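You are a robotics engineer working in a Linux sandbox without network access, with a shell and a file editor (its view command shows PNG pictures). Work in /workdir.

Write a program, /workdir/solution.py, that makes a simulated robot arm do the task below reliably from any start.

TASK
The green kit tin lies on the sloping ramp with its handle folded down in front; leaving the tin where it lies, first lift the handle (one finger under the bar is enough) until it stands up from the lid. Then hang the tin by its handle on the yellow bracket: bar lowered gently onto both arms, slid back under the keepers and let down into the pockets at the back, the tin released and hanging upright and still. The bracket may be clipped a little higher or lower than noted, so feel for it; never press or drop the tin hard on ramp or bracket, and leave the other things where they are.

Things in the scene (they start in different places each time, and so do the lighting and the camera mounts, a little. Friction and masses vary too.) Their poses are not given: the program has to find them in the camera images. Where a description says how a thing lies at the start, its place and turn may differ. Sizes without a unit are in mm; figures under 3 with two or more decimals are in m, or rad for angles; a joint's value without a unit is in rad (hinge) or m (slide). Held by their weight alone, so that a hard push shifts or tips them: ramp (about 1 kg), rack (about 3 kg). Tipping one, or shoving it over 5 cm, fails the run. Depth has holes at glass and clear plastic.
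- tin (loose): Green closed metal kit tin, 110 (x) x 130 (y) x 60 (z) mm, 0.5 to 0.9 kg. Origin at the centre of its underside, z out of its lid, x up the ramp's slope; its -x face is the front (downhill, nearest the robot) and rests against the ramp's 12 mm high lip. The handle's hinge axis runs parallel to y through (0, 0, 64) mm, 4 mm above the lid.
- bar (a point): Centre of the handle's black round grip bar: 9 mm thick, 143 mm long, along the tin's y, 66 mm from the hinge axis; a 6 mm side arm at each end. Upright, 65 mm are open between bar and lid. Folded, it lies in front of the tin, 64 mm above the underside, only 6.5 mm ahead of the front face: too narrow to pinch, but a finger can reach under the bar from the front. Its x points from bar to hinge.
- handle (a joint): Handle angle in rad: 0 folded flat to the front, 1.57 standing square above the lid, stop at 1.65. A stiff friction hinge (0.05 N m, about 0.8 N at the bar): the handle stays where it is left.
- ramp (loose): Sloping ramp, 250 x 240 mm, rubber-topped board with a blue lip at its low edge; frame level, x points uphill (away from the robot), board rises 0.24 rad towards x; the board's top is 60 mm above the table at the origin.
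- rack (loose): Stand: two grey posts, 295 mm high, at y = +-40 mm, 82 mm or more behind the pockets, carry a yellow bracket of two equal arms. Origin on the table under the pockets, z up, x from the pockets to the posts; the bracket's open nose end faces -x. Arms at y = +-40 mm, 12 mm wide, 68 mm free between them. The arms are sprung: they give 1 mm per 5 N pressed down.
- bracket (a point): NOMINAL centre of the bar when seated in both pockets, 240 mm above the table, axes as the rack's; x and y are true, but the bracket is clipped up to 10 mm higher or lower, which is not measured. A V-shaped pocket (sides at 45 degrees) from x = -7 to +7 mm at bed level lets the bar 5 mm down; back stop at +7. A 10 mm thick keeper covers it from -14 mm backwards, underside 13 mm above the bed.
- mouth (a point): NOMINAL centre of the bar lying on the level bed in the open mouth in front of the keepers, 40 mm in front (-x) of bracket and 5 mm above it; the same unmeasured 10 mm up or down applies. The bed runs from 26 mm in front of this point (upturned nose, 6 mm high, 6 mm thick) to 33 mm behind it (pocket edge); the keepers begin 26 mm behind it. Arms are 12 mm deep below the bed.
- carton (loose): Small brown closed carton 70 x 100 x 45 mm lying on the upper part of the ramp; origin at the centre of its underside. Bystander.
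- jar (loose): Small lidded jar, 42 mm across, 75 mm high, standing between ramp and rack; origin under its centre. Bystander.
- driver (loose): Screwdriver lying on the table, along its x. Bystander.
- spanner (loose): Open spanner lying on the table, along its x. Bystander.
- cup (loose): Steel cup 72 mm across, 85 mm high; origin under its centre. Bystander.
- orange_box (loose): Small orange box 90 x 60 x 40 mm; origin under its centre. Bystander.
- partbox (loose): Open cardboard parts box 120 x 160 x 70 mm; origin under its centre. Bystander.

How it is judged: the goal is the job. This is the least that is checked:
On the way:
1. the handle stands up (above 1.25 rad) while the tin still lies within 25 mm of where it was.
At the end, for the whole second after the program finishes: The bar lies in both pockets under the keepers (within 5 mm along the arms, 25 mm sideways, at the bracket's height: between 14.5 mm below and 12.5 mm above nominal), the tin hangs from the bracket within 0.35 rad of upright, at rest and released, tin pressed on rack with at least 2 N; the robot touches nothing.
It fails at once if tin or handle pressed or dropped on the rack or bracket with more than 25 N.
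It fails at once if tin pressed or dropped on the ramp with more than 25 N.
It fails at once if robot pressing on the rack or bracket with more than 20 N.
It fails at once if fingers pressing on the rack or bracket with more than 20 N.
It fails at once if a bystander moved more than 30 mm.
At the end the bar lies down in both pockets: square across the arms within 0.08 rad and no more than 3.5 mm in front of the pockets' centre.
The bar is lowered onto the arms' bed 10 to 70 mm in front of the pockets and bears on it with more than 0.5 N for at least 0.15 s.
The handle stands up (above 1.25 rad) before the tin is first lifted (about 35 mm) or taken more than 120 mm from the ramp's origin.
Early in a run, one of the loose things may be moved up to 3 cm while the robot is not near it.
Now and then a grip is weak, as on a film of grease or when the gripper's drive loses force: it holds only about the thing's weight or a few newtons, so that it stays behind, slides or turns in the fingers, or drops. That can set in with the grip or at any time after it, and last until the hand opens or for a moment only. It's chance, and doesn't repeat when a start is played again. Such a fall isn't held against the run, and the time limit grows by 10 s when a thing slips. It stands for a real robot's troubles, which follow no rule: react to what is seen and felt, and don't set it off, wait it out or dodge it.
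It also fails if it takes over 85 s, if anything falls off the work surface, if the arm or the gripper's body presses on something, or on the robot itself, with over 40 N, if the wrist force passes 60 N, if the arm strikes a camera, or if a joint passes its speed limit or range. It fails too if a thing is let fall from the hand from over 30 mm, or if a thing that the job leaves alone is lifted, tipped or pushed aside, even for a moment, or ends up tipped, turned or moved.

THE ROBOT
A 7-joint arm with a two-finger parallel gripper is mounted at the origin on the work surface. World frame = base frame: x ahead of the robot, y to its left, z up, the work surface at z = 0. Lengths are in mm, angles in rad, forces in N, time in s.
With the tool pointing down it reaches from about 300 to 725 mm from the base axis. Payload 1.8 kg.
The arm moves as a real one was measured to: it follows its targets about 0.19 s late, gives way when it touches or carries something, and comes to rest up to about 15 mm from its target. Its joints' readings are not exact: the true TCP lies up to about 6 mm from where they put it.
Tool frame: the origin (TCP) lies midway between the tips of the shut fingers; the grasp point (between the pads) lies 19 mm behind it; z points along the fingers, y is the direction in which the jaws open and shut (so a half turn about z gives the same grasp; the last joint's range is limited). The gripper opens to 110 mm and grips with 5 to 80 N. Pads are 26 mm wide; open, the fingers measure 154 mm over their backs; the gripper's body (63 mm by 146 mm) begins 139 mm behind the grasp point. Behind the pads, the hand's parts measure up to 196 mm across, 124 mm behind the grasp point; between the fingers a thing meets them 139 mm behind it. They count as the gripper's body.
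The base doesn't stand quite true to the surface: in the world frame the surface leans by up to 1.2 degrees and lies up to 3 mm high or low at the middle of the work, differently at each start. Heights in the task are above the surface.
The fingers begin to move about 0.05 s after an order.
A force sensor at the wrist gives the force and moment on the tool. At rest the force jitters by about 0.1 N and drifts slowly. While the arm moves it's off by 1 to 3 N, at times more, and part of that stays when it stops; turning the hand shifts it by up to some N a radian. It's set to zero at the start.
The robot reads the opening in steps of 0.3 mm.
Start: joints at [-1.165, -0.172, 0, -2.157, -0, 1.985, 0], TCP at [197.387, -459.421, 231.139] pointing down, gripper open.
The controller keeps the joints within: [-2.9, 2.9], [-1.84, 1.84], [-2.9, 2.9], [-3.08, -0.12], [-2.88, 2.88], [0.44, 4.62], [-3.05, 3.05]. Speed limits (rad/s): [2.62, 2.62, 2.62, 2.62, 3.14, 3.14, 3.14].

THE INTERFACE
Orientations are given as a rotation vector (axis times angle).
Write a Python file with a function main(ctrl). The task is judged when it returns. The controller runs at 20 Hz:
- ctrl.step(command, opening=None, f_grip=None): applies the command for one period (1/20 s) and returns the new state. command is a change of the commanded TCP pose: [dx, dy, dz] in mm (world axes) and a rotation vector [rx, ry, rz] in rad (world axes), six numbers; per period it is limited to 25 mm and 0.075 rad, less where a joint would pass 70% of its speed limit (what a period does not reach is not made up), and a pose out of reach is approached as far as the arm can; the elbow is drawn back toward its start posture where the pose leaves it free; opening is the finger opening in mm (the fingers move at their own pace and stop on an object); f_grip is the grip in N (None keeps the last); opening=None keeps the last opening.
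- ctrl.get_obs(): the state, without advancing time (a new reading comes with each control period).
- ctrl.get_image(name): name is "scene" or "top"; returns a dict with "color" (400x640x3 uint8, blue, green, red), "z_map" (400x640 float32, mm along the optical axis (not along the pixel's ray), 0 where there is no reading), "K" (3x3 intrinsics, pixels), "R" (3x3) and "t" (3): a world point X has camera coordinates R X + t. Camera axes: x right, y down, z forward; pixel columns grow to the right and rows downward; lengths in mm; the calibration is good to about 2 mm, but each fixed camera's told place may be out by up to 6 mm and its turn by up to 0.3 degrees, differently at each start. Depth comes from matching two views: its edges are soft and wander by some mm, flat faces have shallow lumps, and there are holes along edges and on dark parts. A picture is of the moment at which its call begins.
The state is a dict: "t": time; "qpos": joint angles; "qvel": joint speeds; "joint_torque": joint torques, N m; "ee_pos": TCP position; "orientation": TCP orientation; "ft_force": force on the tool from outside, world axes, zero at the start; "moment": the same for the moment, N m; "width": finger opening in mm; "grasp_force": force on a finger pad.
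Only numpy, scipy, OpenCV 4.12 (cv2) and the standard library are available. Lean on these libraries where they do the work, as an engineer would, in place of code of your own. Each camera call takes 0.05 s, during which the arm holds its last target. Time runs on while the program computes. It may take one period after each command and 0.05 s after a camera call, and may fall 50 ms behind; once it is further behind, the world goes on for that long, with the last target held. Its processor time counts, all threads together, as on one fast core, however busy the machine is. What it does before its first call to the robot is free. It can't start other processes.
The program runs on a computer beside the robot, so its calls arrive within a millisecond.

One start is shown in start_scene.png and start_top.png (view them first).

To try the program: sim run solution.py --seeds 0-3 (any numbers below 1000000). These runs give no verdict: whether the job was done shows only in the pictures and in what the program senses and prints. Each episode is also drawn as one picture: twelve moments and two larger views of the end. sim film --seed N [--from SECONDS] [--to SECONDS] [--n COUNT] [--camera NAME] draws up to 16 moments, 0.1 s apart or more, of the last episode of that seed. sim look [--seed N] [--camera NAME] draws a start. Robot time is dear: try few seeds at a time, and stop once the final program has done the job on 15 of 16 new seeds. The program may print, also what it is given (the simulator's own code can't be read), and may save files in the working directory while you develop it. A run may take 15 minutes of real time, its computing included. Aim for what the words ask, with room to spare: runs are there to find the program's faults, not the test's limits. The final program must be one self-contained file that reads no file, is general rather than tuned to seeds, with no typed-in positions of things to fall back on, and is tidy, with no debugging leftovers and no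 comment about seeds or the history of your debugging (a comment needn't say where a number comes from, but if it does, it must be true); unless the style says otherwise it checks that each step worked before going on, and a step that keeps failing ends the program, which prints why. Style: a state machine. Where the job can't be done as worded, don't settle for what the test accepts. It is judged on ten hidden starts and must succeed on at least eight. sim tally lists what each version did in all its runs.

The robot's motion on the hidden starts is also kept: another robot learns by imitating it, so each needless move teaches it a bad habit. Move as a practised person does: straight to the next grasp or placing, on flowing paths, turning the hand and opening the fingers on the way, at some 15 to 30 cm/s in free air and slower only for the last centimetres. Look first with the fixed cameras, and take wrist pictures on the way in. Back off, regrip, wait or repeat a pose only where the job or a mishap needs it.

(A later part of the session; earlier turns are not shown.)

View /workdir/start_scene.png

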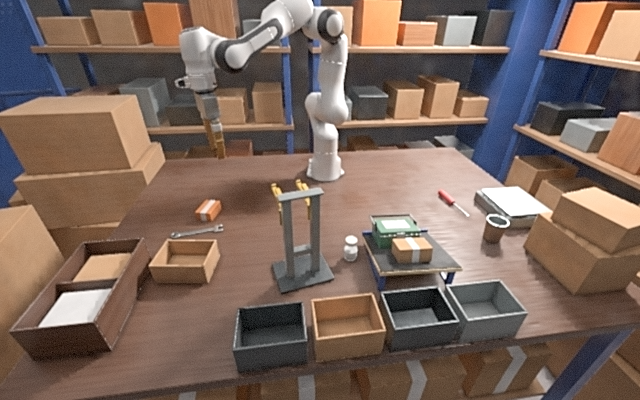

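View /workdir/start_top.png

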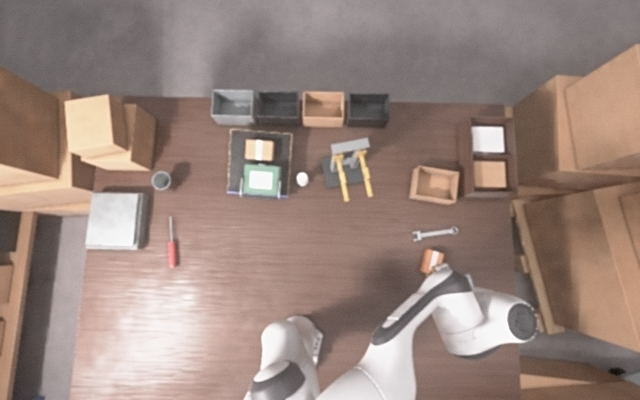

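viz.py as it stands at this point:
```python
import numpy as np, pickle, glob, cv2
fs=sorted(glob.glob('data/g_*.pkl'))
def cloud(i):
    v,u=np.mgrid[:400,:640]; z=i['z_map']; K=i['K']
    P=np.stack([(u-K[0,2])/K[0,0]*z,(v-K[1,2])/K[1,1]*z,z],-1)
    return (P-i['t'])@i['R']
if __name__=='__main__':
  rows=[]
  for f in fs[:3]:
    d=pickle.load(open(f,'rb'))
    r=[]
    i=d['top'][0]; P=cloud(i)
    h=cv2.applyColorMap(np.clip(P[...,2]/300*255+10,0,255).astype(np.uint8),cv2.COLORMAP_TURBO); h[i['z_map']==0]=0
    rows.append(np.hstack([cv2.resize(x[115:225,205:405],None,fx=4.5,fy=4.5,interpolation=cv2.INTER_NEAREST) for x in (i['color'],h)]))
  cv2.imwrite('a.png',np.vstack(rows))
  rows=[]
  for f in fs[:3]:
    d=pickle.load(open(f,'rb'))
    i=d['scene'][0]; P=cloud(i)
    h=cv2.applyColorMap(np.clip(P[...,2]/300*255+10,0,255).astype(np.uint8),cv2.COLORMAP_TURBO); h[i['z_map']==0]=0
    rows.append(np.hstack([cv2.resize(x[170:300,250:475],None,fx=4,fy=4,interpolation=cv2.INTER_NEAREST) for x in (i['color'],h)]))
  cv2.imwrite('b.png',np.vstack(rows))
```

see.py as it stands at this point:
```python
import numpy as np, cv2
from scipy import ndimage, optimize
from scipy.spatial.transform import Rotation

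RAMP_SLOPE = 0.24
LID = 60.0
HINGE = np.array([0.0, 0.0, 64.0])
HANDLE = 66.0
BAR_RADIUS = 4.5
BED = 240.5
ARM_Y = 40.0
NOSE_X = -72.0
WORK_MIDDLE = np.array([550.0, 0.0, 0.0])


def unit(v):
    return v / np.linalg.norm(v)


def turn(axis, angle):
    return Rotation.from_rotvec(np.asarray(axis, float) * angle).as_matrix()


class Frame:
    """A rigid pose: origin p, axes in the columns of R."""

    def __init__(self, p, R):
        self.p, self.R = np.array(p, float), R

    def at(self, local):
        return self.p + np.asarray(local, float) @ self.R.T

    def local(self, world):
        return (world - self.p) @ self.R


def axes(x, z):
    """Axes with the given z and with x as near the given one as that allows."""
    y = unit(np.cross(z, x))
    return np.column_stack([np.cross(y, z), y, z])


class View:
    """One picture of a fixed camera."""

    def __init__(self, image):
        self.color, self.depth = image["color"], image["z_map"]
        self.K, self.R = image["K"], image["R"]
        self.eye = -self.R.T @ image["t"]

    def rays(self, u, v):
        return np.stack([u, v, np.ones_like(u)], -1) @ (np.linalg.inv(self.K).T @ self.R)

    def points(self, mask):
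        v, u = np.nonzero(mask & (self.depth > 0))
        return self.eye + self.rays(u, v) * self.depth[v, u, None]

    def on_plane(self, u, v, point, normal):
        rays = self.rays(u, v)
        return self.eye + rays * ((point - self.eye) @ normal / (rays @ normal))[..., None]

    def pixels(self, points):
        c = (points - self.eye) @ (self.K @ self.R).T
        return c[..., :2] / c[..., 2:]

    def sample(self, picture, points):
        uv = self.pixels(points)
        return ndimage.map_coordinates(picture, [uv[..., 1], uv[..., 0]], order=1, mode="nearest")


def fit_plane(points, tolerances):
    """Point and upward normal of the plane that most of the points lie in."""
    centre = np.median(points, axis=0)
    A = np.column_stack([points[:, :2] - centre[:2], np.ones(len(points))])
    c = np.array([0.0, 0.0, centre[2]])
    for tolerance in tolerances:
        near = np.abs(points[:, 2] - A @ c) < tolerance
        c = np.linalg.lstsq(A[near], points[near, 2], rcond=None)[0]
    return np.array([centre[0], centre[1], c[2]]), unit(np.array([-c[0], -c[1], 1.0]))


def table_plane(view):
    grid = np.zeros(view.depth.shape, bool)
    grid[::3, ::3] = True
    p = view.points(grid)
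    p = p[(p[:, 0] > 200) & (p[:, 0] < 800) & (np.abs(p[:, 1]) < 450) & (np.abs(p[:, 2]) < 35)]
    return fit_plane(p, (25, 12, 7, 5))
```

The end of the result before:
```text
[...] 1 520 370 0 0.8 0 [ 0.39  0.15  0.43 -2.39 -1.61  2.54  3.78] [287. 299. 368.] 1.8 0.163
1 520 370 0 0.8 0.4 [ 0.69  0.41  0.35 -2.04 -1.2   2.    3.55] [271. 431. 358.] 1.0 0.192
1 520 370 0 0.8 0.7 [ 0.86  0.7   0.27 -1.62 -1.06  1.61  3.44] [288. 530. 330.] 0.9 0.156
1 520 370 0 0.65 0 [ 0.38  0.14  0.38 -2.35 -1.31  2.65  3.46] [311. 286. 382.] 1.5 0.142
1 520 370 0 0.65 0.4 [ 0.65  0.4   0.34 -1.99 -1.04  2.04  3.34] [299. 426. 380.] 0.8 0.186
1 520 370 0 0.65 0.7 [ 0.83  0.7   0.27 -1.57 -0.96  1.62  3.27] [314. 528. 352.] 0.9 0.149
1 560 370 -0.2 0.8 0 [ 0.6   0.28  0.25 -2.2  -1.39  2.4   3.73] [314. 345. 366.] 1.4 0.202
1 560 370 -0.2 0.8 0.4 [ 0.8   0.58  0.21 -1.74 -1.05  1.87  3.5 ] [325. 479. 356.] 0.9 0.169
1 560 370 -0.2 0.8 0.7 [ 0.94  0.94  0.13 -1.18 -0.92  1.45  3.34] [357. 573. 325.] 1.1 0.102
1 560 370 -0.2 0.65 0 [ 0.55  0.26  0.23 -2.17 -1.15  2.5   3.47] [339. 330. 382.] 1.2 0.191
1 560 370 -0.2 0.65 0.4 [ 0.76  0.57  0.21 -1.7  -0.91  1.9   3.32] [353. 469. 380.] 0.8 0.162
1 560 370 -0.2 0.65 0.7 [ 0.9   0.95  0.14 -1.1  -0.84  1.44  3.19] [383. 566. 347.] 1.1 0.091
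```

```bash
cd /workdir; cat >> see.py <<'E'


class Table:
    """The work surface: its lean is measured, its height at the middle of the work is nominal."""

    def __init__(self, views):
        self.up = unit(sum(table_plane(view)[1] for view in views))

    def height(self, points):
        return (points - WORK_MIDDLE) @ self.up

    def level(self, height):
        return WORK_MIDDLE + height * self.up

    def heading(self, yaw):
        return axes(np.array([np.cos(yaw), np.sin(yaw), 0.0]), self.up)


def in_work_area(points):
    return (points[..., 0] > 200) & (points[..., 0] < 800) & (np.abs(points[..., 1]) < 560)


def blobs(mask, least):
    """Masks of the connected patches of at least that many pixels, largest first."""
    _, labels, stats, _ = cv2.connectedComponentsWithStats(mask.astype(np.uint8))
    areas = stats[1:, cv2.CC_STAT_AREA]
    return [labels == k + 1 for k in np.argsort(-areas)[:6] if areas[k] >= least]


def grid(xs, ys):
    x, y = np.meshgrid(xs, ys, indexing="ij")
    return np.stack([x, y, np.zeros_like(x)], -1)


def find_tin(view, table, yaw_hint=0.0):
    """The tin's frame from the white label on its green lid, or None if the lid is not in full view."""
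    floor, floor_normal = table_plane(view)
    b, g, r = cv2.split(view.color.astype(np.float32))
    for green in blobs((g > r + 6) & (g > b + 3), 120):
        lid = np.zeros(green.shape, np.uint8)
        cv2.fillConvexPoly(lid, cv2.convexHull(cv2.findNonZero(green.astype(np.uint8))), 1)
        points = view.points(cv2.erode(lid, np.ones((7, 7), np.uint8)) > 0)
        if len(points) < 200 or not in_work_area(np.median(points, axis=0)):
            continue
        point, normal = fit_plane(points, (25, 10, 6))
        paint, paper = np.median(r[green]), np.percentile(r[lid > 0], 85)
        labels = blobs((lid > 0) & (r > (paint + paper) / 2), 150)
        if not labels or paper < paint + 20:
            continue
        v, u = np.nonzero(labels[0])
        middle = view.on_plane(u.mean(), v.mean(), point, normal)
        height = (middle - floor) @ floor_normal
        tilt = np.arccos(normal @ floor_normal)
        slope = RAMP_SLOPE if tilt > RAMP_SLOPE / 2 else 0.0
        centre = view.on_plane(u.mean(), v.mean(), table.level(height), table.up)
        spread = view.on_plane(u, v, centre, normal)[:, :2]
        long_side = np.linalg.eigh(np.cov(spread.T))[1][:, 1]
        yaw = np.arctan2(long_side[1], long_side[0])
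        yaw = yaw_hint + (yaw - yaw_hint) % np.pi - np.pi / 2
        for _ in range(2):
            top = Frame(centre, table.heading(yaw) @ turn([0, 1, 0], -slope))
            x, y, twist, size = fit_label(view, r, top)
            centre, yaw = top.at([x, y, 0.0]), yaw + twist
        R = table.heading(yaw) @ turn([0, 1, 0], -slope)
        print('   h %.1f tilt %.3f size'%(height,tilt),size, 'nerr %.3f'%np.arccos(normal@R[:,2]), yaw)
        return Frame(centre - LID * R[:, 2], R)
    return None


def edge_positions(profiles, positions):
    """Where each row of the profiles falls most steeply, to a fraction of a sample."""
    fall = np.maximum(-np.gradient(profiles, axis=1), 0.0)
    weight = np.maximum(fall - 0.5 * fall.max(axis=1, keepdims=True), 0.0) + 1e-9
    return weight @ positions / weight.sum(axis=1)


def fit_label(view, picture, top):
    """Offset, twist and size of the label within the frame top, from its four edges."""
    across = np.arange(-9.0, 9.1, 0.5)
    reach, twists, weights = [], [], []
    for side in range(4):
        half, length = (LABEL / 2)[::1 if side % 2 == 0 else -1]
        along = np.linspace(-length + 8, length - 8, 15)
        facing = Frame(top.p, top.R @ turn([0, 0, 1], side * np.pi / 2))
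        edge = half + edge_positions(view.sample(picture, facing.at(grid(half + across, along))).T, across)
        gradient, offset = np.polyfit(along, edge, 1)
        reach.append(offset)
        twists.append(-gradient)
        weights.append(along.var())
    size = np.array([reach[0] + reach[2], reach[1] + reach[3]])
    return (reach[0] - reach[2]) / 2, (reach[1] - reach[3]) / 2, np.average(twists, weights=weights), size

LABEL = np.array([62.0, 84.0])


def find_rack(view, table):
    """The rack's frame, on the table under the pockets, from the two yellow arms; or None."""
    floor, floor_normal = table_plane(view)
    b, g, r = cv2.split(view.color.astype(np.float32))
    yellow = np.minimum(r, g) - b
    bed = table.level(BED)
    arms = []
    _, labels, stats, _ = cv2.connectedComponentsWithStats((yellow > 38).astype(np.uint8))
    for k in np.nonzero((stats[:, cv2.CC_STAT_AREA] > 80) & (stats[:, cv2.CC_STAT_AREA] < 900))[0]:
        u0, v0, w, h, _ = stats[k]
        v, u = np.nonzero(labels[v0:v0 + h, u0:u0 + w] == k)
        u, v = u + u0, v + v0
        flat = view.on_plane(u, v, bed, table.up)
        spread, directions = np.linalg.eigh(np.cov(flat[:, :2].T))
        depth = view.depth[v, u]
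        heights = (view.eye + view.rays(u, v) * depth[:, None] - floor)[depth > 0] @ floor_normal
        if (in_work_area(flat.mean(axis=0)) and 35 < spread[1] ** 0.5 < 60 and spread[0] ** 0.5 < 11
                and np.sum(np.abs(heights - BED) < 40) > 10):
            arms.append((flat, directions[:, 1] * np.sign(directions[0, 1])))
    for (one, along_one), (other, along_other) in itertools.combinations(arms, 2):
        if abs(np.linalg.norm(one.mean(axis=0) - other.mean(axis=0)) - 2 * ARM_Y) < 12:
            along = along_one + along_other
            yaw = np.arctan2(along[1], along[0])
            frame = Frame((one.mean(axis=0) + other.mean(axis=0)) / 2, table.heading(yaw))
            frame.p = frame.at([frame.local(np.vstack([one, other]))[:, 0].min() - NOSE_X, 0.0, 0.0])
            for _ in range(2):
                x, y, twist, gap = fit_arms(view, yellow, g, frame)
                yaw += twist
                frame = Frame(frame.at([x, y, 0.0]), table.heading(yaw))
            print('   gap',gap,yaw)
            return Frame(frame.at([0.0, 0.0, -BED]), frame.R)
    return None


def fit_arms(view, yellow, bright, frame):
    """Offset and twist of the bracket within frame, and the distance between its arms."""
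    along = np.r_[np.arange(-62.0, -22.0, 3.0), np.arange(36.0, 60.0, 3.0)]
    across = np.arange(-14.0, 14.1, 0.5)
    ahead = np.arange(-14.0, 14.1, 0.5)
    lines, noses = [], []
    for y in (ARM_Y, -ARM_Y):
        strip = view.sample(bright, frame.at(grid(along, y + across)))
        weight = np.maximum(strip - (strip.max(axis=1, keepdims=True) + strip[:, [0, -1]].max(axis=1, keepdims=True)) / 2, 0.0) + 1e-9
        lines.append(np.polyfit(along, y + weight @ across / weight.sum(axis=1), 1))
        end = view.sample(bright, frame.at(grid(NOSE_X - ahead, y + np.arange(-3.0, 3.1))))
        noses.append(-edge_positions(end.mean(axis=1)[None], ahead)[0])
    twist, y = np.mean(lines, axis=0)
    print('    ',np.array(lines)[:,0], (noses[1]-noses[0])/80)
    return np.mean(noses), y, twist, lines[0][1] - lines[1][1]
E
sed -i 's/^import numpy as np, cv2/import itertools\nimport numpy as np, cv2/' see.py
cat > v5.py <<'E'
from see import *
import pickle,time
from viz import fs
np.set_printoptions(precision=3,suppress=True)
rows=[]
for f in fs:
    d=pickle.load(open(f,'rb')); print(f)
    for k in (0,1):
        v=View(d['top'][k]); s=View(d['scene'][k]); t0=time.time(); T=Table([v,s]); t1=time.time()
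        tin=find_tin(v,T); t2=time.time(); rack=find_rack(v,T); print(tin.p,rack.p,t1-t0,t2-t1,time.time()-t2)
    ims=[]
    for w in (v,s):
        uv=w.pixels(tin.at(grid(np.arange(-90,70,.5),np.arange(-85,85,.5))+[0,0,60])).astype('f4'); im=cv2.remap(w.color,uv[...,0],uv[...,1],cv2.INTER_CUBIC)
        cv2.rectangle(im,(40,70),(300,290),(0,0,255)); ims.append(im)
    uv=v.pixels(rack.at(grid(np.arange(-100,140,.75),np.arange(-85,85,.75))+[0,0,240])).astype('f4'); im=cv2.remap(v.color,uv[...,0],uv[...,1],cv2.INTER_CUBIC)
    for y in (-40,40): cv2.line(im,(int((y+85)/.75),37),(int((y+85)/.75),242),(0,0,255))
    ims.append(im); rows.append(np.hstack(ims))
cv2.imwrite('a.png',np.hstack([np.vstack(rows[:3]),np.vstack(rows[3:])]))
E
python3 v5.py
```

View /workdir/a.png

```text
data/g_1799214444854899920.pkl
   h 106.3 tilt 0.192 size [64.666 84.145] nerr 0.050 0.1841665177289524
     [-0.028 -0.015] 0.015900088573186814
     [-0.006  0.004] 0.03585462614928747
   gap 79.42430215993167 -0.07214167125392583
[ 563.427 -151.589   47.251] [546.619 336.47    1.164] 0.026704788208007812 0.05633735656738281 0.04250741004943848
   h 105.6 tilt 0.236 size [64.432 84.365] nerr 0.018 0.1825138161601422
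     [-0.03  -0.018] 0.01459894301556362
     [-0.006  0.003] 0.037158070225506504
   gap 79.47709281007432 -0.07264325009360799
[ 563.637 -151.615   46.68 ] [546.682 336.415   0.996] 0.01767444610595703 0.04955887794494629 0.03360581398010254
data/g_1799214445232061564.pkl
   h 108.3 tilt 0.211 size [66.282 87.572] nerr 0.033 -0.16082460663992526
     [0.001 0.006] -0.013788365620652448
     [-0.002  0.003] -0.018331964166813576
   gap 80.40042063398246 0.10527603523823144
[574.754 350.771  54.715] [ 545.324 -247.776   -3.341] 0.015642642974853516 0.02776193618774414 0.04962277412414551
   h 108.9 tilt 0.258 size [66.108 87.486] nerr 0.029 -0.1574787681310032
     [-0.001  0.004] -0.014835483585551954
     [-0.002  0.002] -0.016345649334244972
   gap 80.4508706256465 0.10524725537597056
[574.79  350.537  55.176] [ 545.381 -247.889   -3.218] 0.011377096176147461 0.023239850997924805 0.028566360473632812
data/g_1799214445545733651.pkl
   h 105.7 tilt 0.258 size [64.195 85.009] nerr 0.024 -0.09213665032950089
     [-0.015 -0.008] 0.00755693820168542
     [-0.004  0.003] 0.01894669361066838
   gap 80.21328938484129 -0.1698565615953841
[ 525.746 -249.654   46.28 ] [644.568 165.579   2.323] 0.01381683349609375 0.023110151290893555 0.011072874069213867
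   h 106.3 tilt 0.238 size [64.2   85.038] nerr 0.028 -0.09167913675596152
     [-0.014 -0.008] 0.008384881843796776
     [-0.005  0.003] 0.01929003741682232
   gap 80.20788701812303 -0.17030480290902172
[ 525.795 -249.549   46.782] [644.663 165.648   2.461] 0.007165193557739258 0.015105009078979492 0.009980916976928711
data/g_1799214445797253319.pkl
   h 109.3 tilt 0.252 size [64.786 85.516] nerr 0.015 0.060168761245875925
     [-0.005  0.   ] -0.003245850545538653
     [-0.003  0.003] -0.0003892848500168321
   gap 80.0604395110221 -0.19200457506068538
[559.325 319.769  56.253] [ 601.825 -212.615   -3.275] 0.011562585830688477 0.0238649845123291 0.014819860458374023
   h 109.2 tilt 0.222 size [64.783 85.394] nerr 0.032 0.0591268683811108
     [-0.006 -0.   ] -0.013061222731763278
     [-0.002  0.003] -0.010420086702413282
   gap 80.06645841382702 -0.1917576295650151
[559.34  319.81   56.037] [ 601.48  -212.668   -3.165] 0.007897138595581055 0.026305675506591797 0.014065742492675781
data/g_1799214452589890192.pkl
   h 107.2 tilt 0.208 size [66.646 87.299] nerr 0.033 0.11415216562922324
     [0.004 0.002] -0.0031147856202594524
     [ 0.    -0.001] -0.005551010161552783
   gap 79.44586668919686 -0.14484140029260656
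[538.628 371.728  47.535] [ 598.309 -180.612    0.033] 0.01019144058227539 0.0167081356048584 0.012149810791015625
   h 106.7 tilt 0.227 size [66.749 87.3  ] nerr 0.031 0.11334951630373832
     [0.005 0.004] -0.0005870464557198973
     [-0.    -0.001] -0.003719790618052423
   gap 79.41096831247339 -0.14496363979166896
[538.71  371.858  46.999] [ 598.507 -180.596    0.065] 0.0070438385009765625 0.01640462875366211 0.012135744094848633
data/g_1799214452860191288.pkl
   h 107.5 tilt 0.245 size [62.735 83.448] nerr 0.034 0.0025310788721808796
Traceback (most recent call last):
  File "/workdir/v5.py", line 10, in <module>
    tin=find_tin(v,T); t2=time.time(); rack=find_rack(v,T); print(tin.p,rack.p,t1-t0,t2-t1,time.time()-t2)
                                                                        ^^^^^^
AttributeError: 'NoneType' object has no attribute 'p'
```

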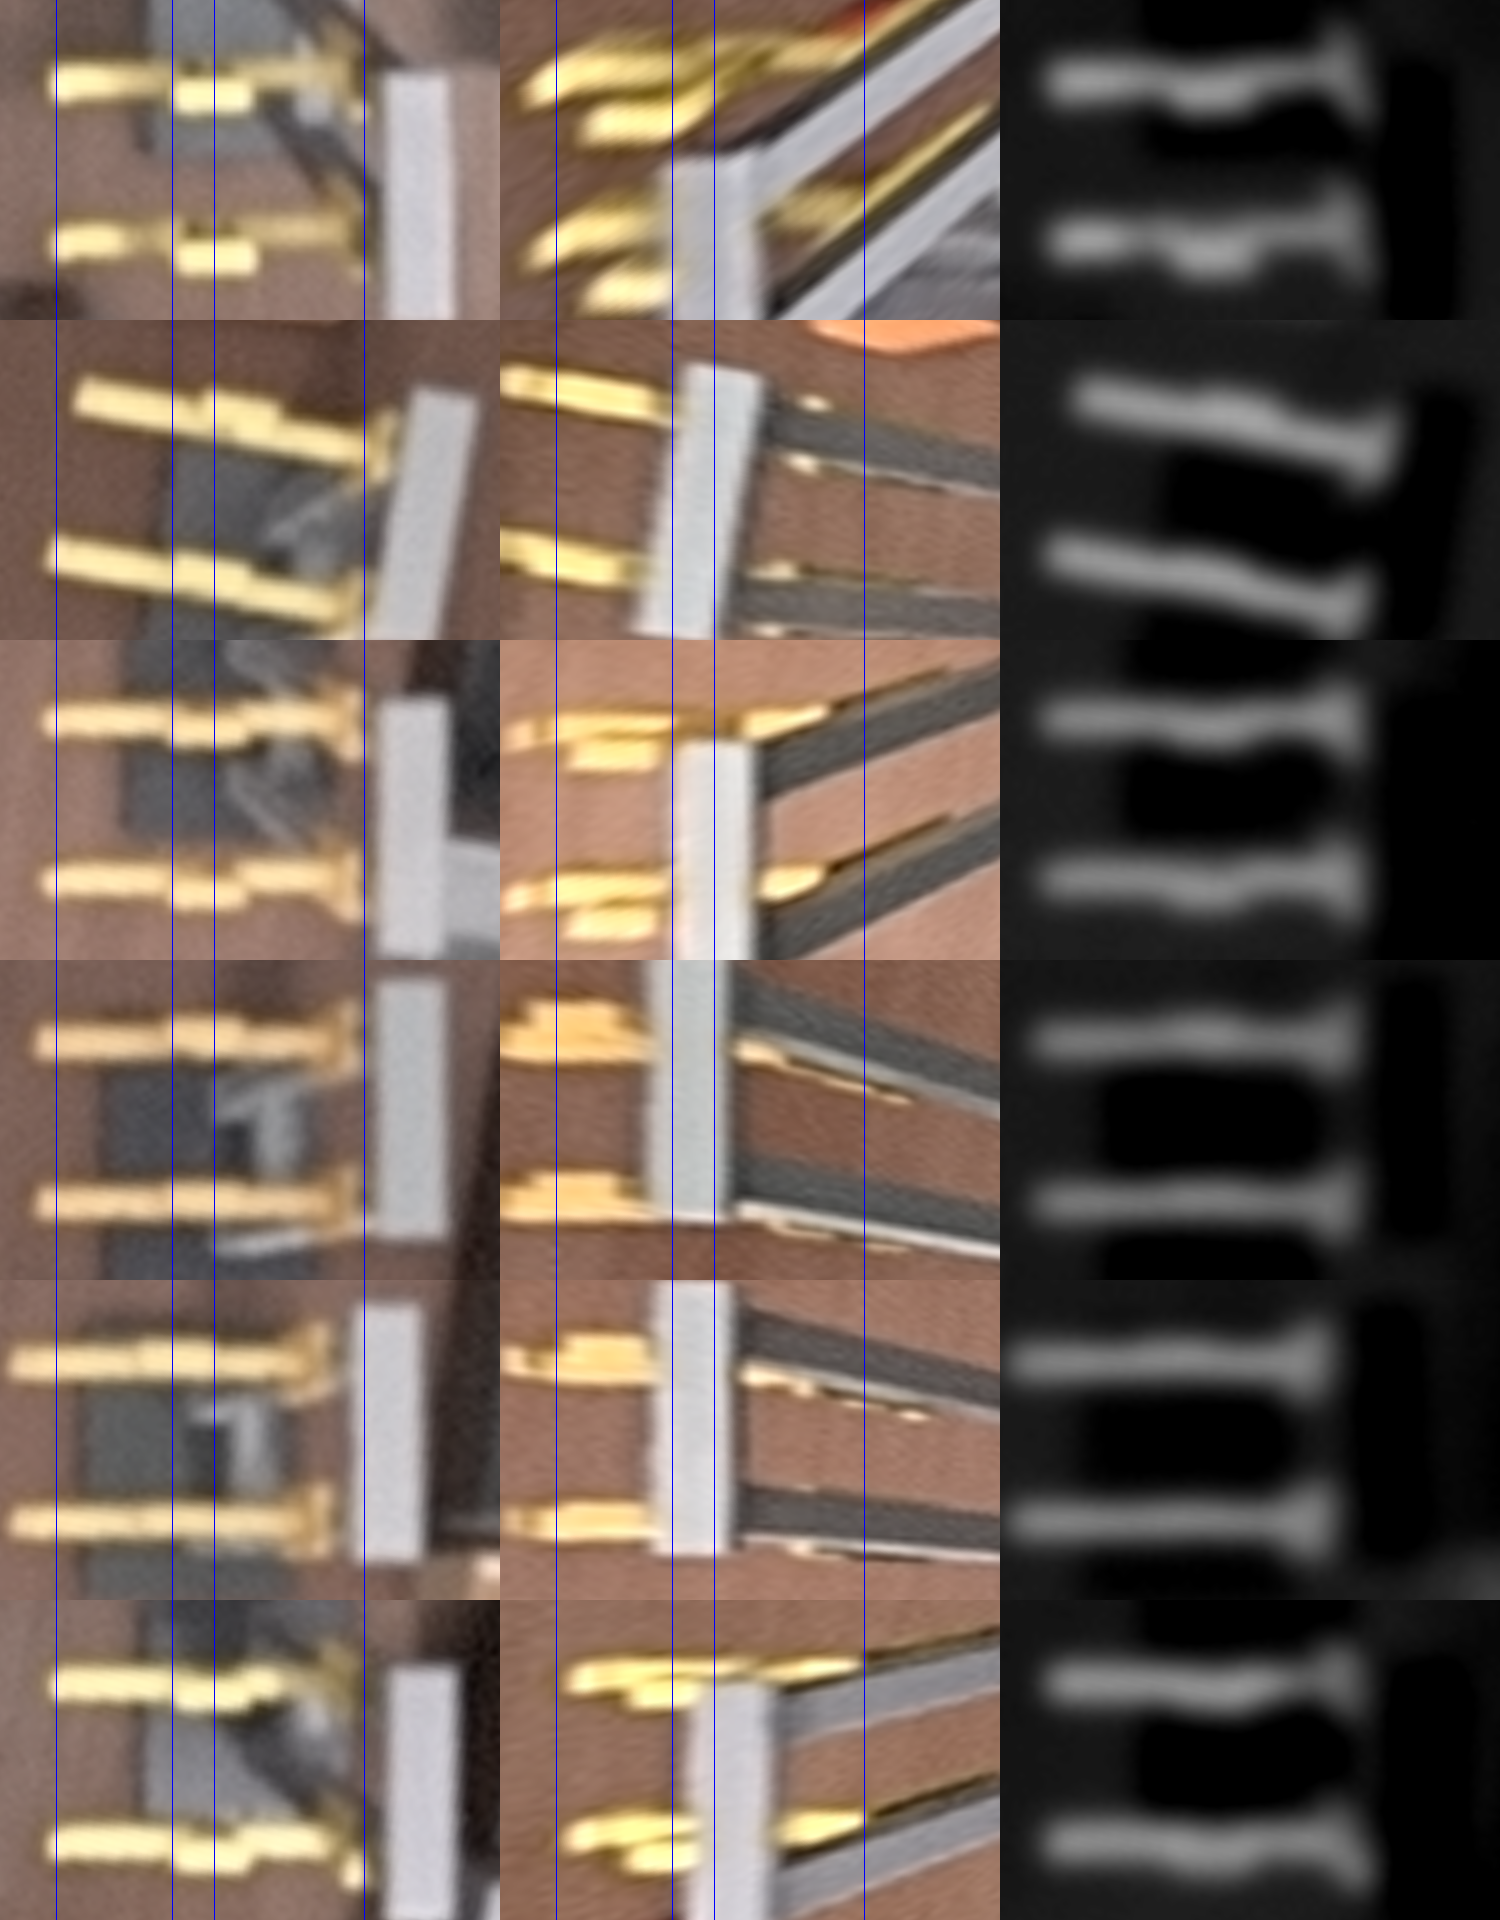

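```bash
cd /workdir; python3 - <<'E'
s=open('see.py').read()
s=s[:s.index('def edge_positions')]
s=s.replace("x, y, twist, size = fit_label(view, r, top)","x, y, twist, size = fit_rectangle(view, r, top, LABEL)")
s+='''def edge_positions(profiles, positions):
    """Where each row of the profiles falls most steeply, to a fraction of a sample."""
    fall = np.maximum(-np.gradient(profiles, axis=1), 0.0)
    weight = np.maximum(fall - 0.5 * fall.max(axis=1, keepdims=True), 0.0) + 1e-9
    return weight @ positions / weight.sum(axis=1)


def fit_rectangle(view, picture, frame, size):
    """Offset, twist and size of a bright rectangle that lies roughly centred in the frame's xy plane."""
    across = np.arange(-10.0, 10.1, 0.5)
    reach, twists, weights = [], [], []
    for side in range(4):
        half, length = (size / 2)[::1 if side % 2 == 0 else -1]
        along = np.linspace(-length + 7, length - 7, 21)
        facing = Frame(frame.p, frame.R @ turn([0, 0, 1], side * np.pi / 2))
        profiles = view.sample(picture, facing.at(grid(half + across, along))).T
        edge = half + edge_positions(profiles, across)
        gradient, offset = stats.siegelslopes(edge, along)
        reach.append(offset)
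        twists.append(-gradient)
        weights.append(along.var() / (0.05 + np.var(edge - gradient * along)))
    found = np.array([reach[0] + reach[2], reach[1] + reach[3]])
    return (reach[0] - reach[2]) / 2, (reach[1] - reach[3]) / 2, np.average(twists, weights=weights), found

LABEL = np.array([64.0, 85.0])
CROSSBAR = np.array([30.0, 124.0])
CROSSBAR_CENTRE = np.array([95.0, 0.0, 297.0])


def find_rack(view, table):
    """The rack's frame, from the two yellow arms and the crossbar on its posts; None if not in view."""
    floor, floor_normal = table_plane(view)
    b, g, r = cv2.split(view.color.astype(np.float32))
    yellow = np.minimum(r, g) - b
    points = view.points(yellow > 35)
    points = points[in_work_area(points) & (np.abs((points - floor) @ floor_normal - BED) < 35)]
    if len(points) < 20:
        return None
    cell = 2.5
    span = np.arange(-130.0, 130.0, cell)
    xs, ys = np.arange(NOSE_X - 20, 60.0, cell), np.arange(-65.0, 65.1, cell)
    template = np.outer(xs > NOSE_X, np.abs(np.abs(ys) - ARM_Y) < 7).astype(np.float32)
    template = cv2.GaussianBlur(template, (0, 0), 1.2)
    crowd = cKDTree(points).query_ball_point(points[::5], 90.0, return_length=True)
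    middle = np.median(points[np.linalg.norm(points - points[::5][crowd.argmax()], axis=1) < 130], axis=0)
    middle += (BED - table.height(middle)) * table.up
    best = (0.0, None, None)
    for yaw in np.arange(-0.6, 0.61, 0.06):
        frame = Frame(middle, table.heading(yaw))
        match = cv2.matchTemplate(view.sample(yellow, frame.at(grid(span, span))), template, cv2.TM_CCOEFF_NORMED)
        _, score, _, (j, i) = cv2.minMaxLoc(match)
        if score > best[0]:
            best = (score, yaw, frame.at([span[i] - xs[0], span[j] - ys[0], -BED]))
    score, yaw, origin = best
    if score < 0.7:
        return None
    print('   score',score,yaw,origin); o0=origin
    for _ in range(3):
        top = Frame(Frame(origin, table.heading(yaw)).at(CROSSBAR_CENTRE), table.heading(yaw))
        x, y, twist, size = fit_rectangle(view, b, top, CROSSBAR)
        yaw += twist
        origin = top.at([x, y, 0.0]) - table.heading(yaw) @ CROSSBAR_CENTRE
    F=Frame(origin, table.heading(yaw)); ahead=np.arange(-14,14.1,.5)
    print('   bar',size,yaw,F.local(o0),[NOSE_X-edge_positions(view.sample(g,F.at(grid(NOSE_X-ahead,y+np.arange(-3.,3.1))+[0,0,246])).mean(1)[None],ahead)[0] for y in (40,-40)])
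    return Frame(origin, table.heading(yaw))
'''
s=s.replace("import ndimage, optimize","import ndimage, stats\nfrom scipy.spatial import cKDTree").replace("_, labels, stats, _ =","_, labels, table, _ =").replace("areas = stats[","areas = table[")
open('see.py','w').write(s)
E
sed -i 's/for k in (0,1)/for k in (0,)/' v5.py; python3 v5.py
```

View /workdir/a.png

```text
data/g_1799214444854899920.pkl
   h 106.3 tilt 0.192 size [64.69  84.205] nerr 0.051 0.18628448925259503
   score 0.7903566360473633 -5.551115123125783e-16 [540.205 339.078   1.277]
   bar [ 32.153 119.943] -0.029985213179122613 [-6.708  1.642  0.   ] [np.float64(-72.73736225759467), np.float64(-73.12238735095517)]
[ 563.44  -151.59    47.254] [546.859 337.236   1.163] 0.016150951385498047 0.04286050796508789 0.07258129119873047
data/g_1799214445232061564.pkl
   h 108.3 tilt 0.211 size [66.218 87.45 ] nerr 0.033 -0.161878215381415
   score 0.8352634310722351 0.11999999999999933 [ 544.432 -250.646   -3.378]
   bar [ 31.449 123.209] 0.09405363389834348 [-0.798 -3.794  0.   ] [np.float64(-72.0253056908471), np.float64(-72.65810201752474)]
[574.765 350.747  54.719] [ 544.871 -246.794   -3.327] 0.008636236190795898 0.0206451416015625 0.07153797149658203
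data/g_1799214445545733651.pkl
   h 105.7 tilt 0.258 size [64.177 85.024] nerr 0.024 -0.09063274611561968
   score 0.7904291749000549 -0.18000000000000038 [655.369 163.775   2.532]
   bar [ 32.078 122.853] -0.15094579782727788 [12.367  1.015  0.   ] [np.float64(-71.56704283288762), np.float64(-71.57210118672594)]
[ 525.786 -249.629   46.289] [642.993 164.632   2.289] 0.008128166198730469 0.01966094970703125 0.08413004875183105
data/g_1799214445797253319.pkl
   h 109.3 tilt 0.252 size [64.721 85.495] nerr 0.015 0.059141661526892736
   score 0.7783172726631165 -0.18000000000000038 [ 619.466 -217.362   -3.264]
   bar [ 36.07 121.88] -0.11046430935439544 [11.584  4.762  0.   ] [np.float64(-75.3695739757544), np.float64(-82.02374403322483)]
[559.326 319.798  56.255] [ 607.428 -220.816   -3.383] 0.009115219116210938 0.01979851722717285 0.06873130798339844
data/g_1799214452589890192.pkl
   h 107.2 tilt 0.208 size [66.714 87.179] nerr 0.033 0.11388998483525829
   score 0.7409470677375793 -0.18000000000000038 [ 630.571 -186.649   -0.396]
   bar [ 29.366 115.807] -0.18617787486910617 [-4.768  6.406  0.   ] [np.float64(-72.0), np.float64(-69.47390491025294)]
[538.692 371.677  47.548] [ 634.07  -193.827   -0.417] 0.009421110153198242 0.01900339126586914 0.06876707077026367
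data/g_1799214452860191288.pkl
   h 107.5 tilt 0.245 size [62.76  83.453] nerr 0.034 0.002831889523601349
   score 0.8263740539550781 -0.18000000000000038 [607.031 143.03    2.292]
   bar [ 32.883 122.895] -0.1999069721863192 [-4.832 -1.03  -0.   ] [np.float64(-73.31809034106826), np.float64(-73.46280676899177)]
[ 520.725 -119.075   47.309] [611.972 143.08    2.291] 0.009998559951782227 0.018434762954711914 0.06534290313720703
```

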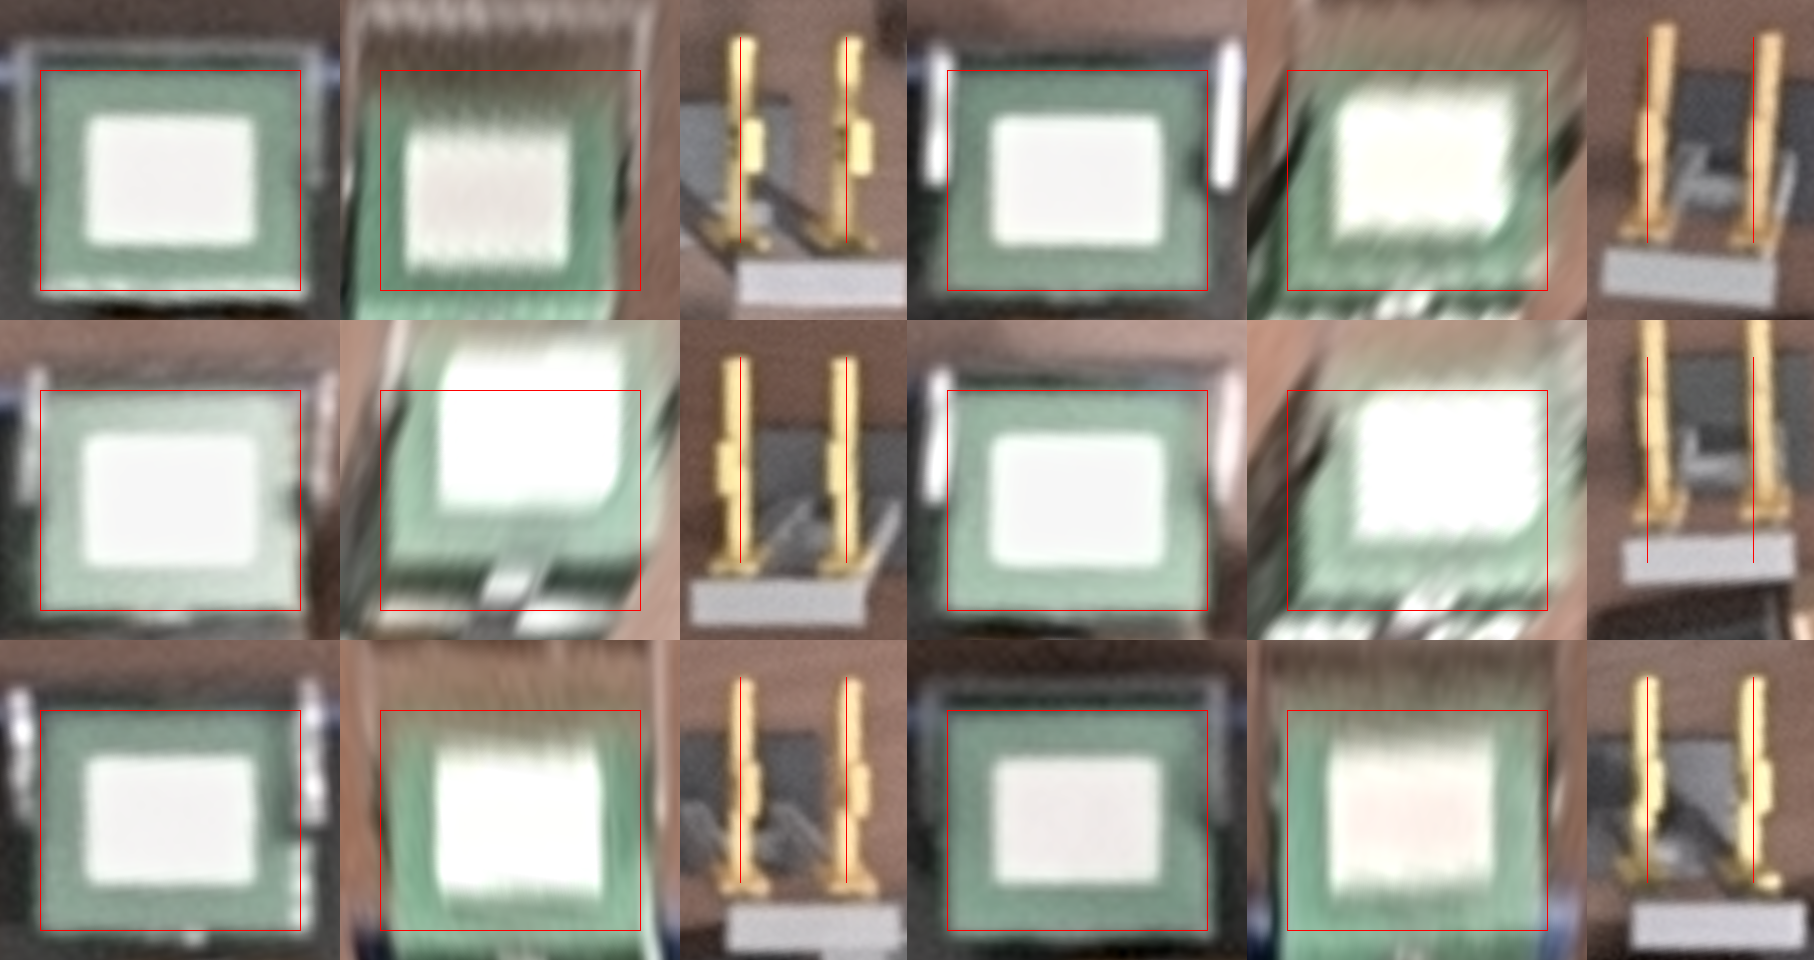

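```bash
cd /workdir; python3 - <<'E'
s=open('see.py').read()
s=s.replace('''        uv = self.pixels(points)
        return ndimage.map_coordinates(picture, [uv[..., 1], uv[..., 0]], order=1, mode="nearest")''','''        return cv2.remap(picture, self.pixels(points).astype(np.float32), None, cv2.INTER_LINEAR)''')
s=s[:s.index('def find_rack')]+'''def find_rack(view, table):
    """The rack's frame, from the two yellow arms and the crossbar on its posts; None if not in view."""
    floor, floor_normal = table_plane(view)
    b, g, r = cv2.split(view.color.astype(np.float32))
    yellow = np.clip(np.minimum(r, g) - b - 20.0, 0.0, 35.0)

    def at_height(mask, height, tolerance):
        points = view.points(mask)
        return points[in_work_area(points) & (np.abs((points - floor) @ floor_normal - height) < tolerance)]

    points = at_height(yellow > 15, BED, 35)
    if len(points) < 20:
        return None
    crowd = cKDTree(points).query_ball_point(points[::5], 90.0, return_length=True)
    middle = np.mean(points[np.linalg.norm(points - points[::5][crowd.argmax()], axis=1) < 130], axis=0)
    middle += (BED - table.height(middle)) * table.up

    cell = 3.0
    xs, ys = np.arange(NOSE_X - 30, 115.0, cell), np.arange(-66.0, 66.1, cell)
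    span_x, span_y = np.arange(-170.0, 170.0, cell), np.arange(-111.0, 111.0, cell)
    arms = np.outer((xs > NOSE_X) & (xs < 78), np.abs(np.abs(ys) - ARM_Y) < 8).astype(np.float32)
    arms = cv2.GaussianBlur(arms, (0, 0), 1.0)
    matches = []
    for yaw in np.arange(-0.6, 0.61, 0.06):
        frame = Frame(middle, table.heading(yaw))
        plan = view.sample(yellow, frame.at(grid(span_x, span_y)))
        _, score, _, (j, i) = cv2.minMaxLoc(cv2.matchTemplate(plan, arms, cv2.TM_CCOEFF_NORMED))
        matches.append((score, yaw, frame.at([span_x[i] - xs[0], span_y[j] - ys[0], -BED])))
    score, yaw, origin = max(matches, key=lambda match: match[0])
    if score < 0.7:
        return None
    coarse = Frame(origin, table.heading(yaw))
    top = Frame(coarse.at(CROSSBAR_CENTRE), coarse.R)
    for _ in range(3):
        x, y, twist, size = fit_rectangle(view, b, top, CROSSBAR)
        yaw += twist
        top = Frame(top.at([x, y, 0.0]), table.heading(yaw))
    F=Frame(top.at(-CROSSBAR_CENTRE), top.R); ahead=np.arange(-14,14.1,.5)
    print('   bar %.2f'%score,size,'%.3f %.3f'%(yaw,yaw-np.arctan2(coarse.R[1,0],coarse.R[0,0])),F.local(origin),np.array([NOSE_X-edge_positions(view.sample(g,F.at(grid(NOSE_X-ahead,y+np.arange(-3.,3.1))+[0,0,246])).mean(1)[None],ahead)[0] for y in (40,-40)]))
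    return F
'''
s=s.replace("CROSSBAR = np.array([30.0, 124.0])","CROSSBAR = np.array([32.0, 123.0])")
open('see.py','w').write(s)
E
python3 v5.py | grep -v nerr
cat > ident_body.py <<'E'

import pickle, collections
DOWN=np.array([[0,-1,0],[-1,0,0],[0,0,-1.]])
def main(ctrl):
    v=View(ctrl.get_image('top')); s=View(ctrl.get_image('scene')); T=Table([v,s]); tin=find_tin(v,T)
    o=ctrl.get_obs(); cur=Frame(o['ee_pos'],Rotation.from_rotvec(o['orientation']).as_matrix()); log=[]; pics=[]
    side=np.sign(tin.p[1]); phi=.6*side
    R=tin.R@turn([0,1,0],-.56)@DOWN@turn([0,1,0],phi)
    def go(p,R,dur,w=None,smooth=True,stop=None):
        nonlocal cur
        a=cur; rv=Rotation.from_matrix(R@a.R.T).as_rotvec(); n=int(dur*20); f0=ctrl.get_obs()['ft_force']
        for k in range(1,n+1):
            u=k/n; u=u*u*(3-2*u) if smooth else u
            b=Frame(a.p+(p-a.p)*u,turn(rv,u)@a.R)
            o=ctrl.step(np.r_[b.p-cur.p,Rotation.from_matrix(b.R@cur.R.T).as_rotvec()],w); cur=b; log.append((b.p,b.R,o))
            if stop and stop(o): break
    def P(x,z): return tin.at([x,0,z])+40*np.array(tin.R@[np.cos(.56),0,np.sin(.56)])-R[:,2]*0
    go(P(-130,170),turn([0,1,0],-.3)@DOWN,2.5,80)
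    go(P(-105,38),R,1.5); go(cur.p,R,1)
    pics.append((ctrl.get_obs(),ctrl.get_image('top'),ctrl.get_image('scene')))
    go(P(-90,38),R,1,smooth=False); go(cur.p,R,.7)
    go(P(-90,68),R,1,smooth=False); go(cur.p,R,.7)
    go(P(-90,38),R,1,smooth=False); go(cur.p,R,.7)
    go(P(-45,38),R,3,smooth=False,stop=lambda o:(log[-12][2]['ft_force']-o['ft_force'])@tin.R[:,0]>4); go(cur.p,R,1)
    pics.append((ctrl.get_obs(),ctrl.get_image('top'),ctrl.get_image('scene')))
    go(P(-80,38),R,1.5,smooth=False); go(cur.p,R,.7,0)
    pickle.dump((log,pics,tin.p,tin.R),open('data/ident.pkl','wb'))
E
cat see.py ident_body.py > ident.py; sim run ident.py --seeds 1
```

```text
data/g_1799214444854899920.pkl
   bar 0.86 [ 31.915 119.887] -0.031 0.029 [1.354 0.16  0.   ] [-72.71  -72.935]
[ 563.465 -151.569   47.261] [546.729 337.348   1.165] 0.013100147247314453 0.03081369400024414 0.052982330322265625
data/g_1799214445232061564.pkl
   bar 0.90 [ 31.599 123.248] 0.095 -0.025 [ 6.615 -3.4    0.   ] [-72.014 -72.621]
[574.779 350.767  54.722] [ 544.852 -246.884   -3.328] 0.009162187576293945 0.020775556564331055 0.050008296966552734
data/g_1799214445545733651.pkl
   bar 0.90 [ 32.059 122.623] -0.152 0.028 [ 7.838  2.146 -0.   ] [-71.604 -71.518]
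[ 525.766 -249.613   46.283] [643.013 164.868   2.29 ] 0.008501291275024414 0.017809152603149414 0.05115842819213867
data/g_1799214445797253319.pkl
   bar 0.91 [ 32.295 122.777] -0.200 -0.020 [ 7.608 -3.458 -0.   ] [-72.013 -71.347]
[559.391 319.827  56.272] [ 600.391 -211.682   -3.267] 0.008209943771362305 0.03232979774475098 0.052488088607788086
data/g_1799214452589890192.pkl
   bar 0.92 [ 32.873 121.095] -0.153 0.027 [ 6.855 -2.296 -0.   ] [-73.071 -72.702]
[538.71  371.756  47.554] [ 597.938 -180.396    0.037] 0.010289669036865234 0.023511648178100586 0.05500459671020508
data/g_1799214452860191288.pkl
   bar 0.90 [ 32.836 122.766] -0.200 0.040 [ 0.773 -0.85  -0.   ] [-73.324 -73.451]
[ 520.745 -119.125   47.312] [611.973 143.11    2.291] 0.010687828063964844 0.021764039993286133 0.05640077590942383
seed 1: ran (17.9 s)
  peaks (forces smoothed over 0.04 s; joint_speed as a share of its limit): {'wrist_N': 8.37, 'joint_speed': 0.47}
  printed:
       h 106.1 tilt 0.192 size [64.60249164 84.10414002] nerr 0.050 0.18689785736595288
seed 1 drawn, picture: /workdir/pics/film_7_1.png
1 run
```

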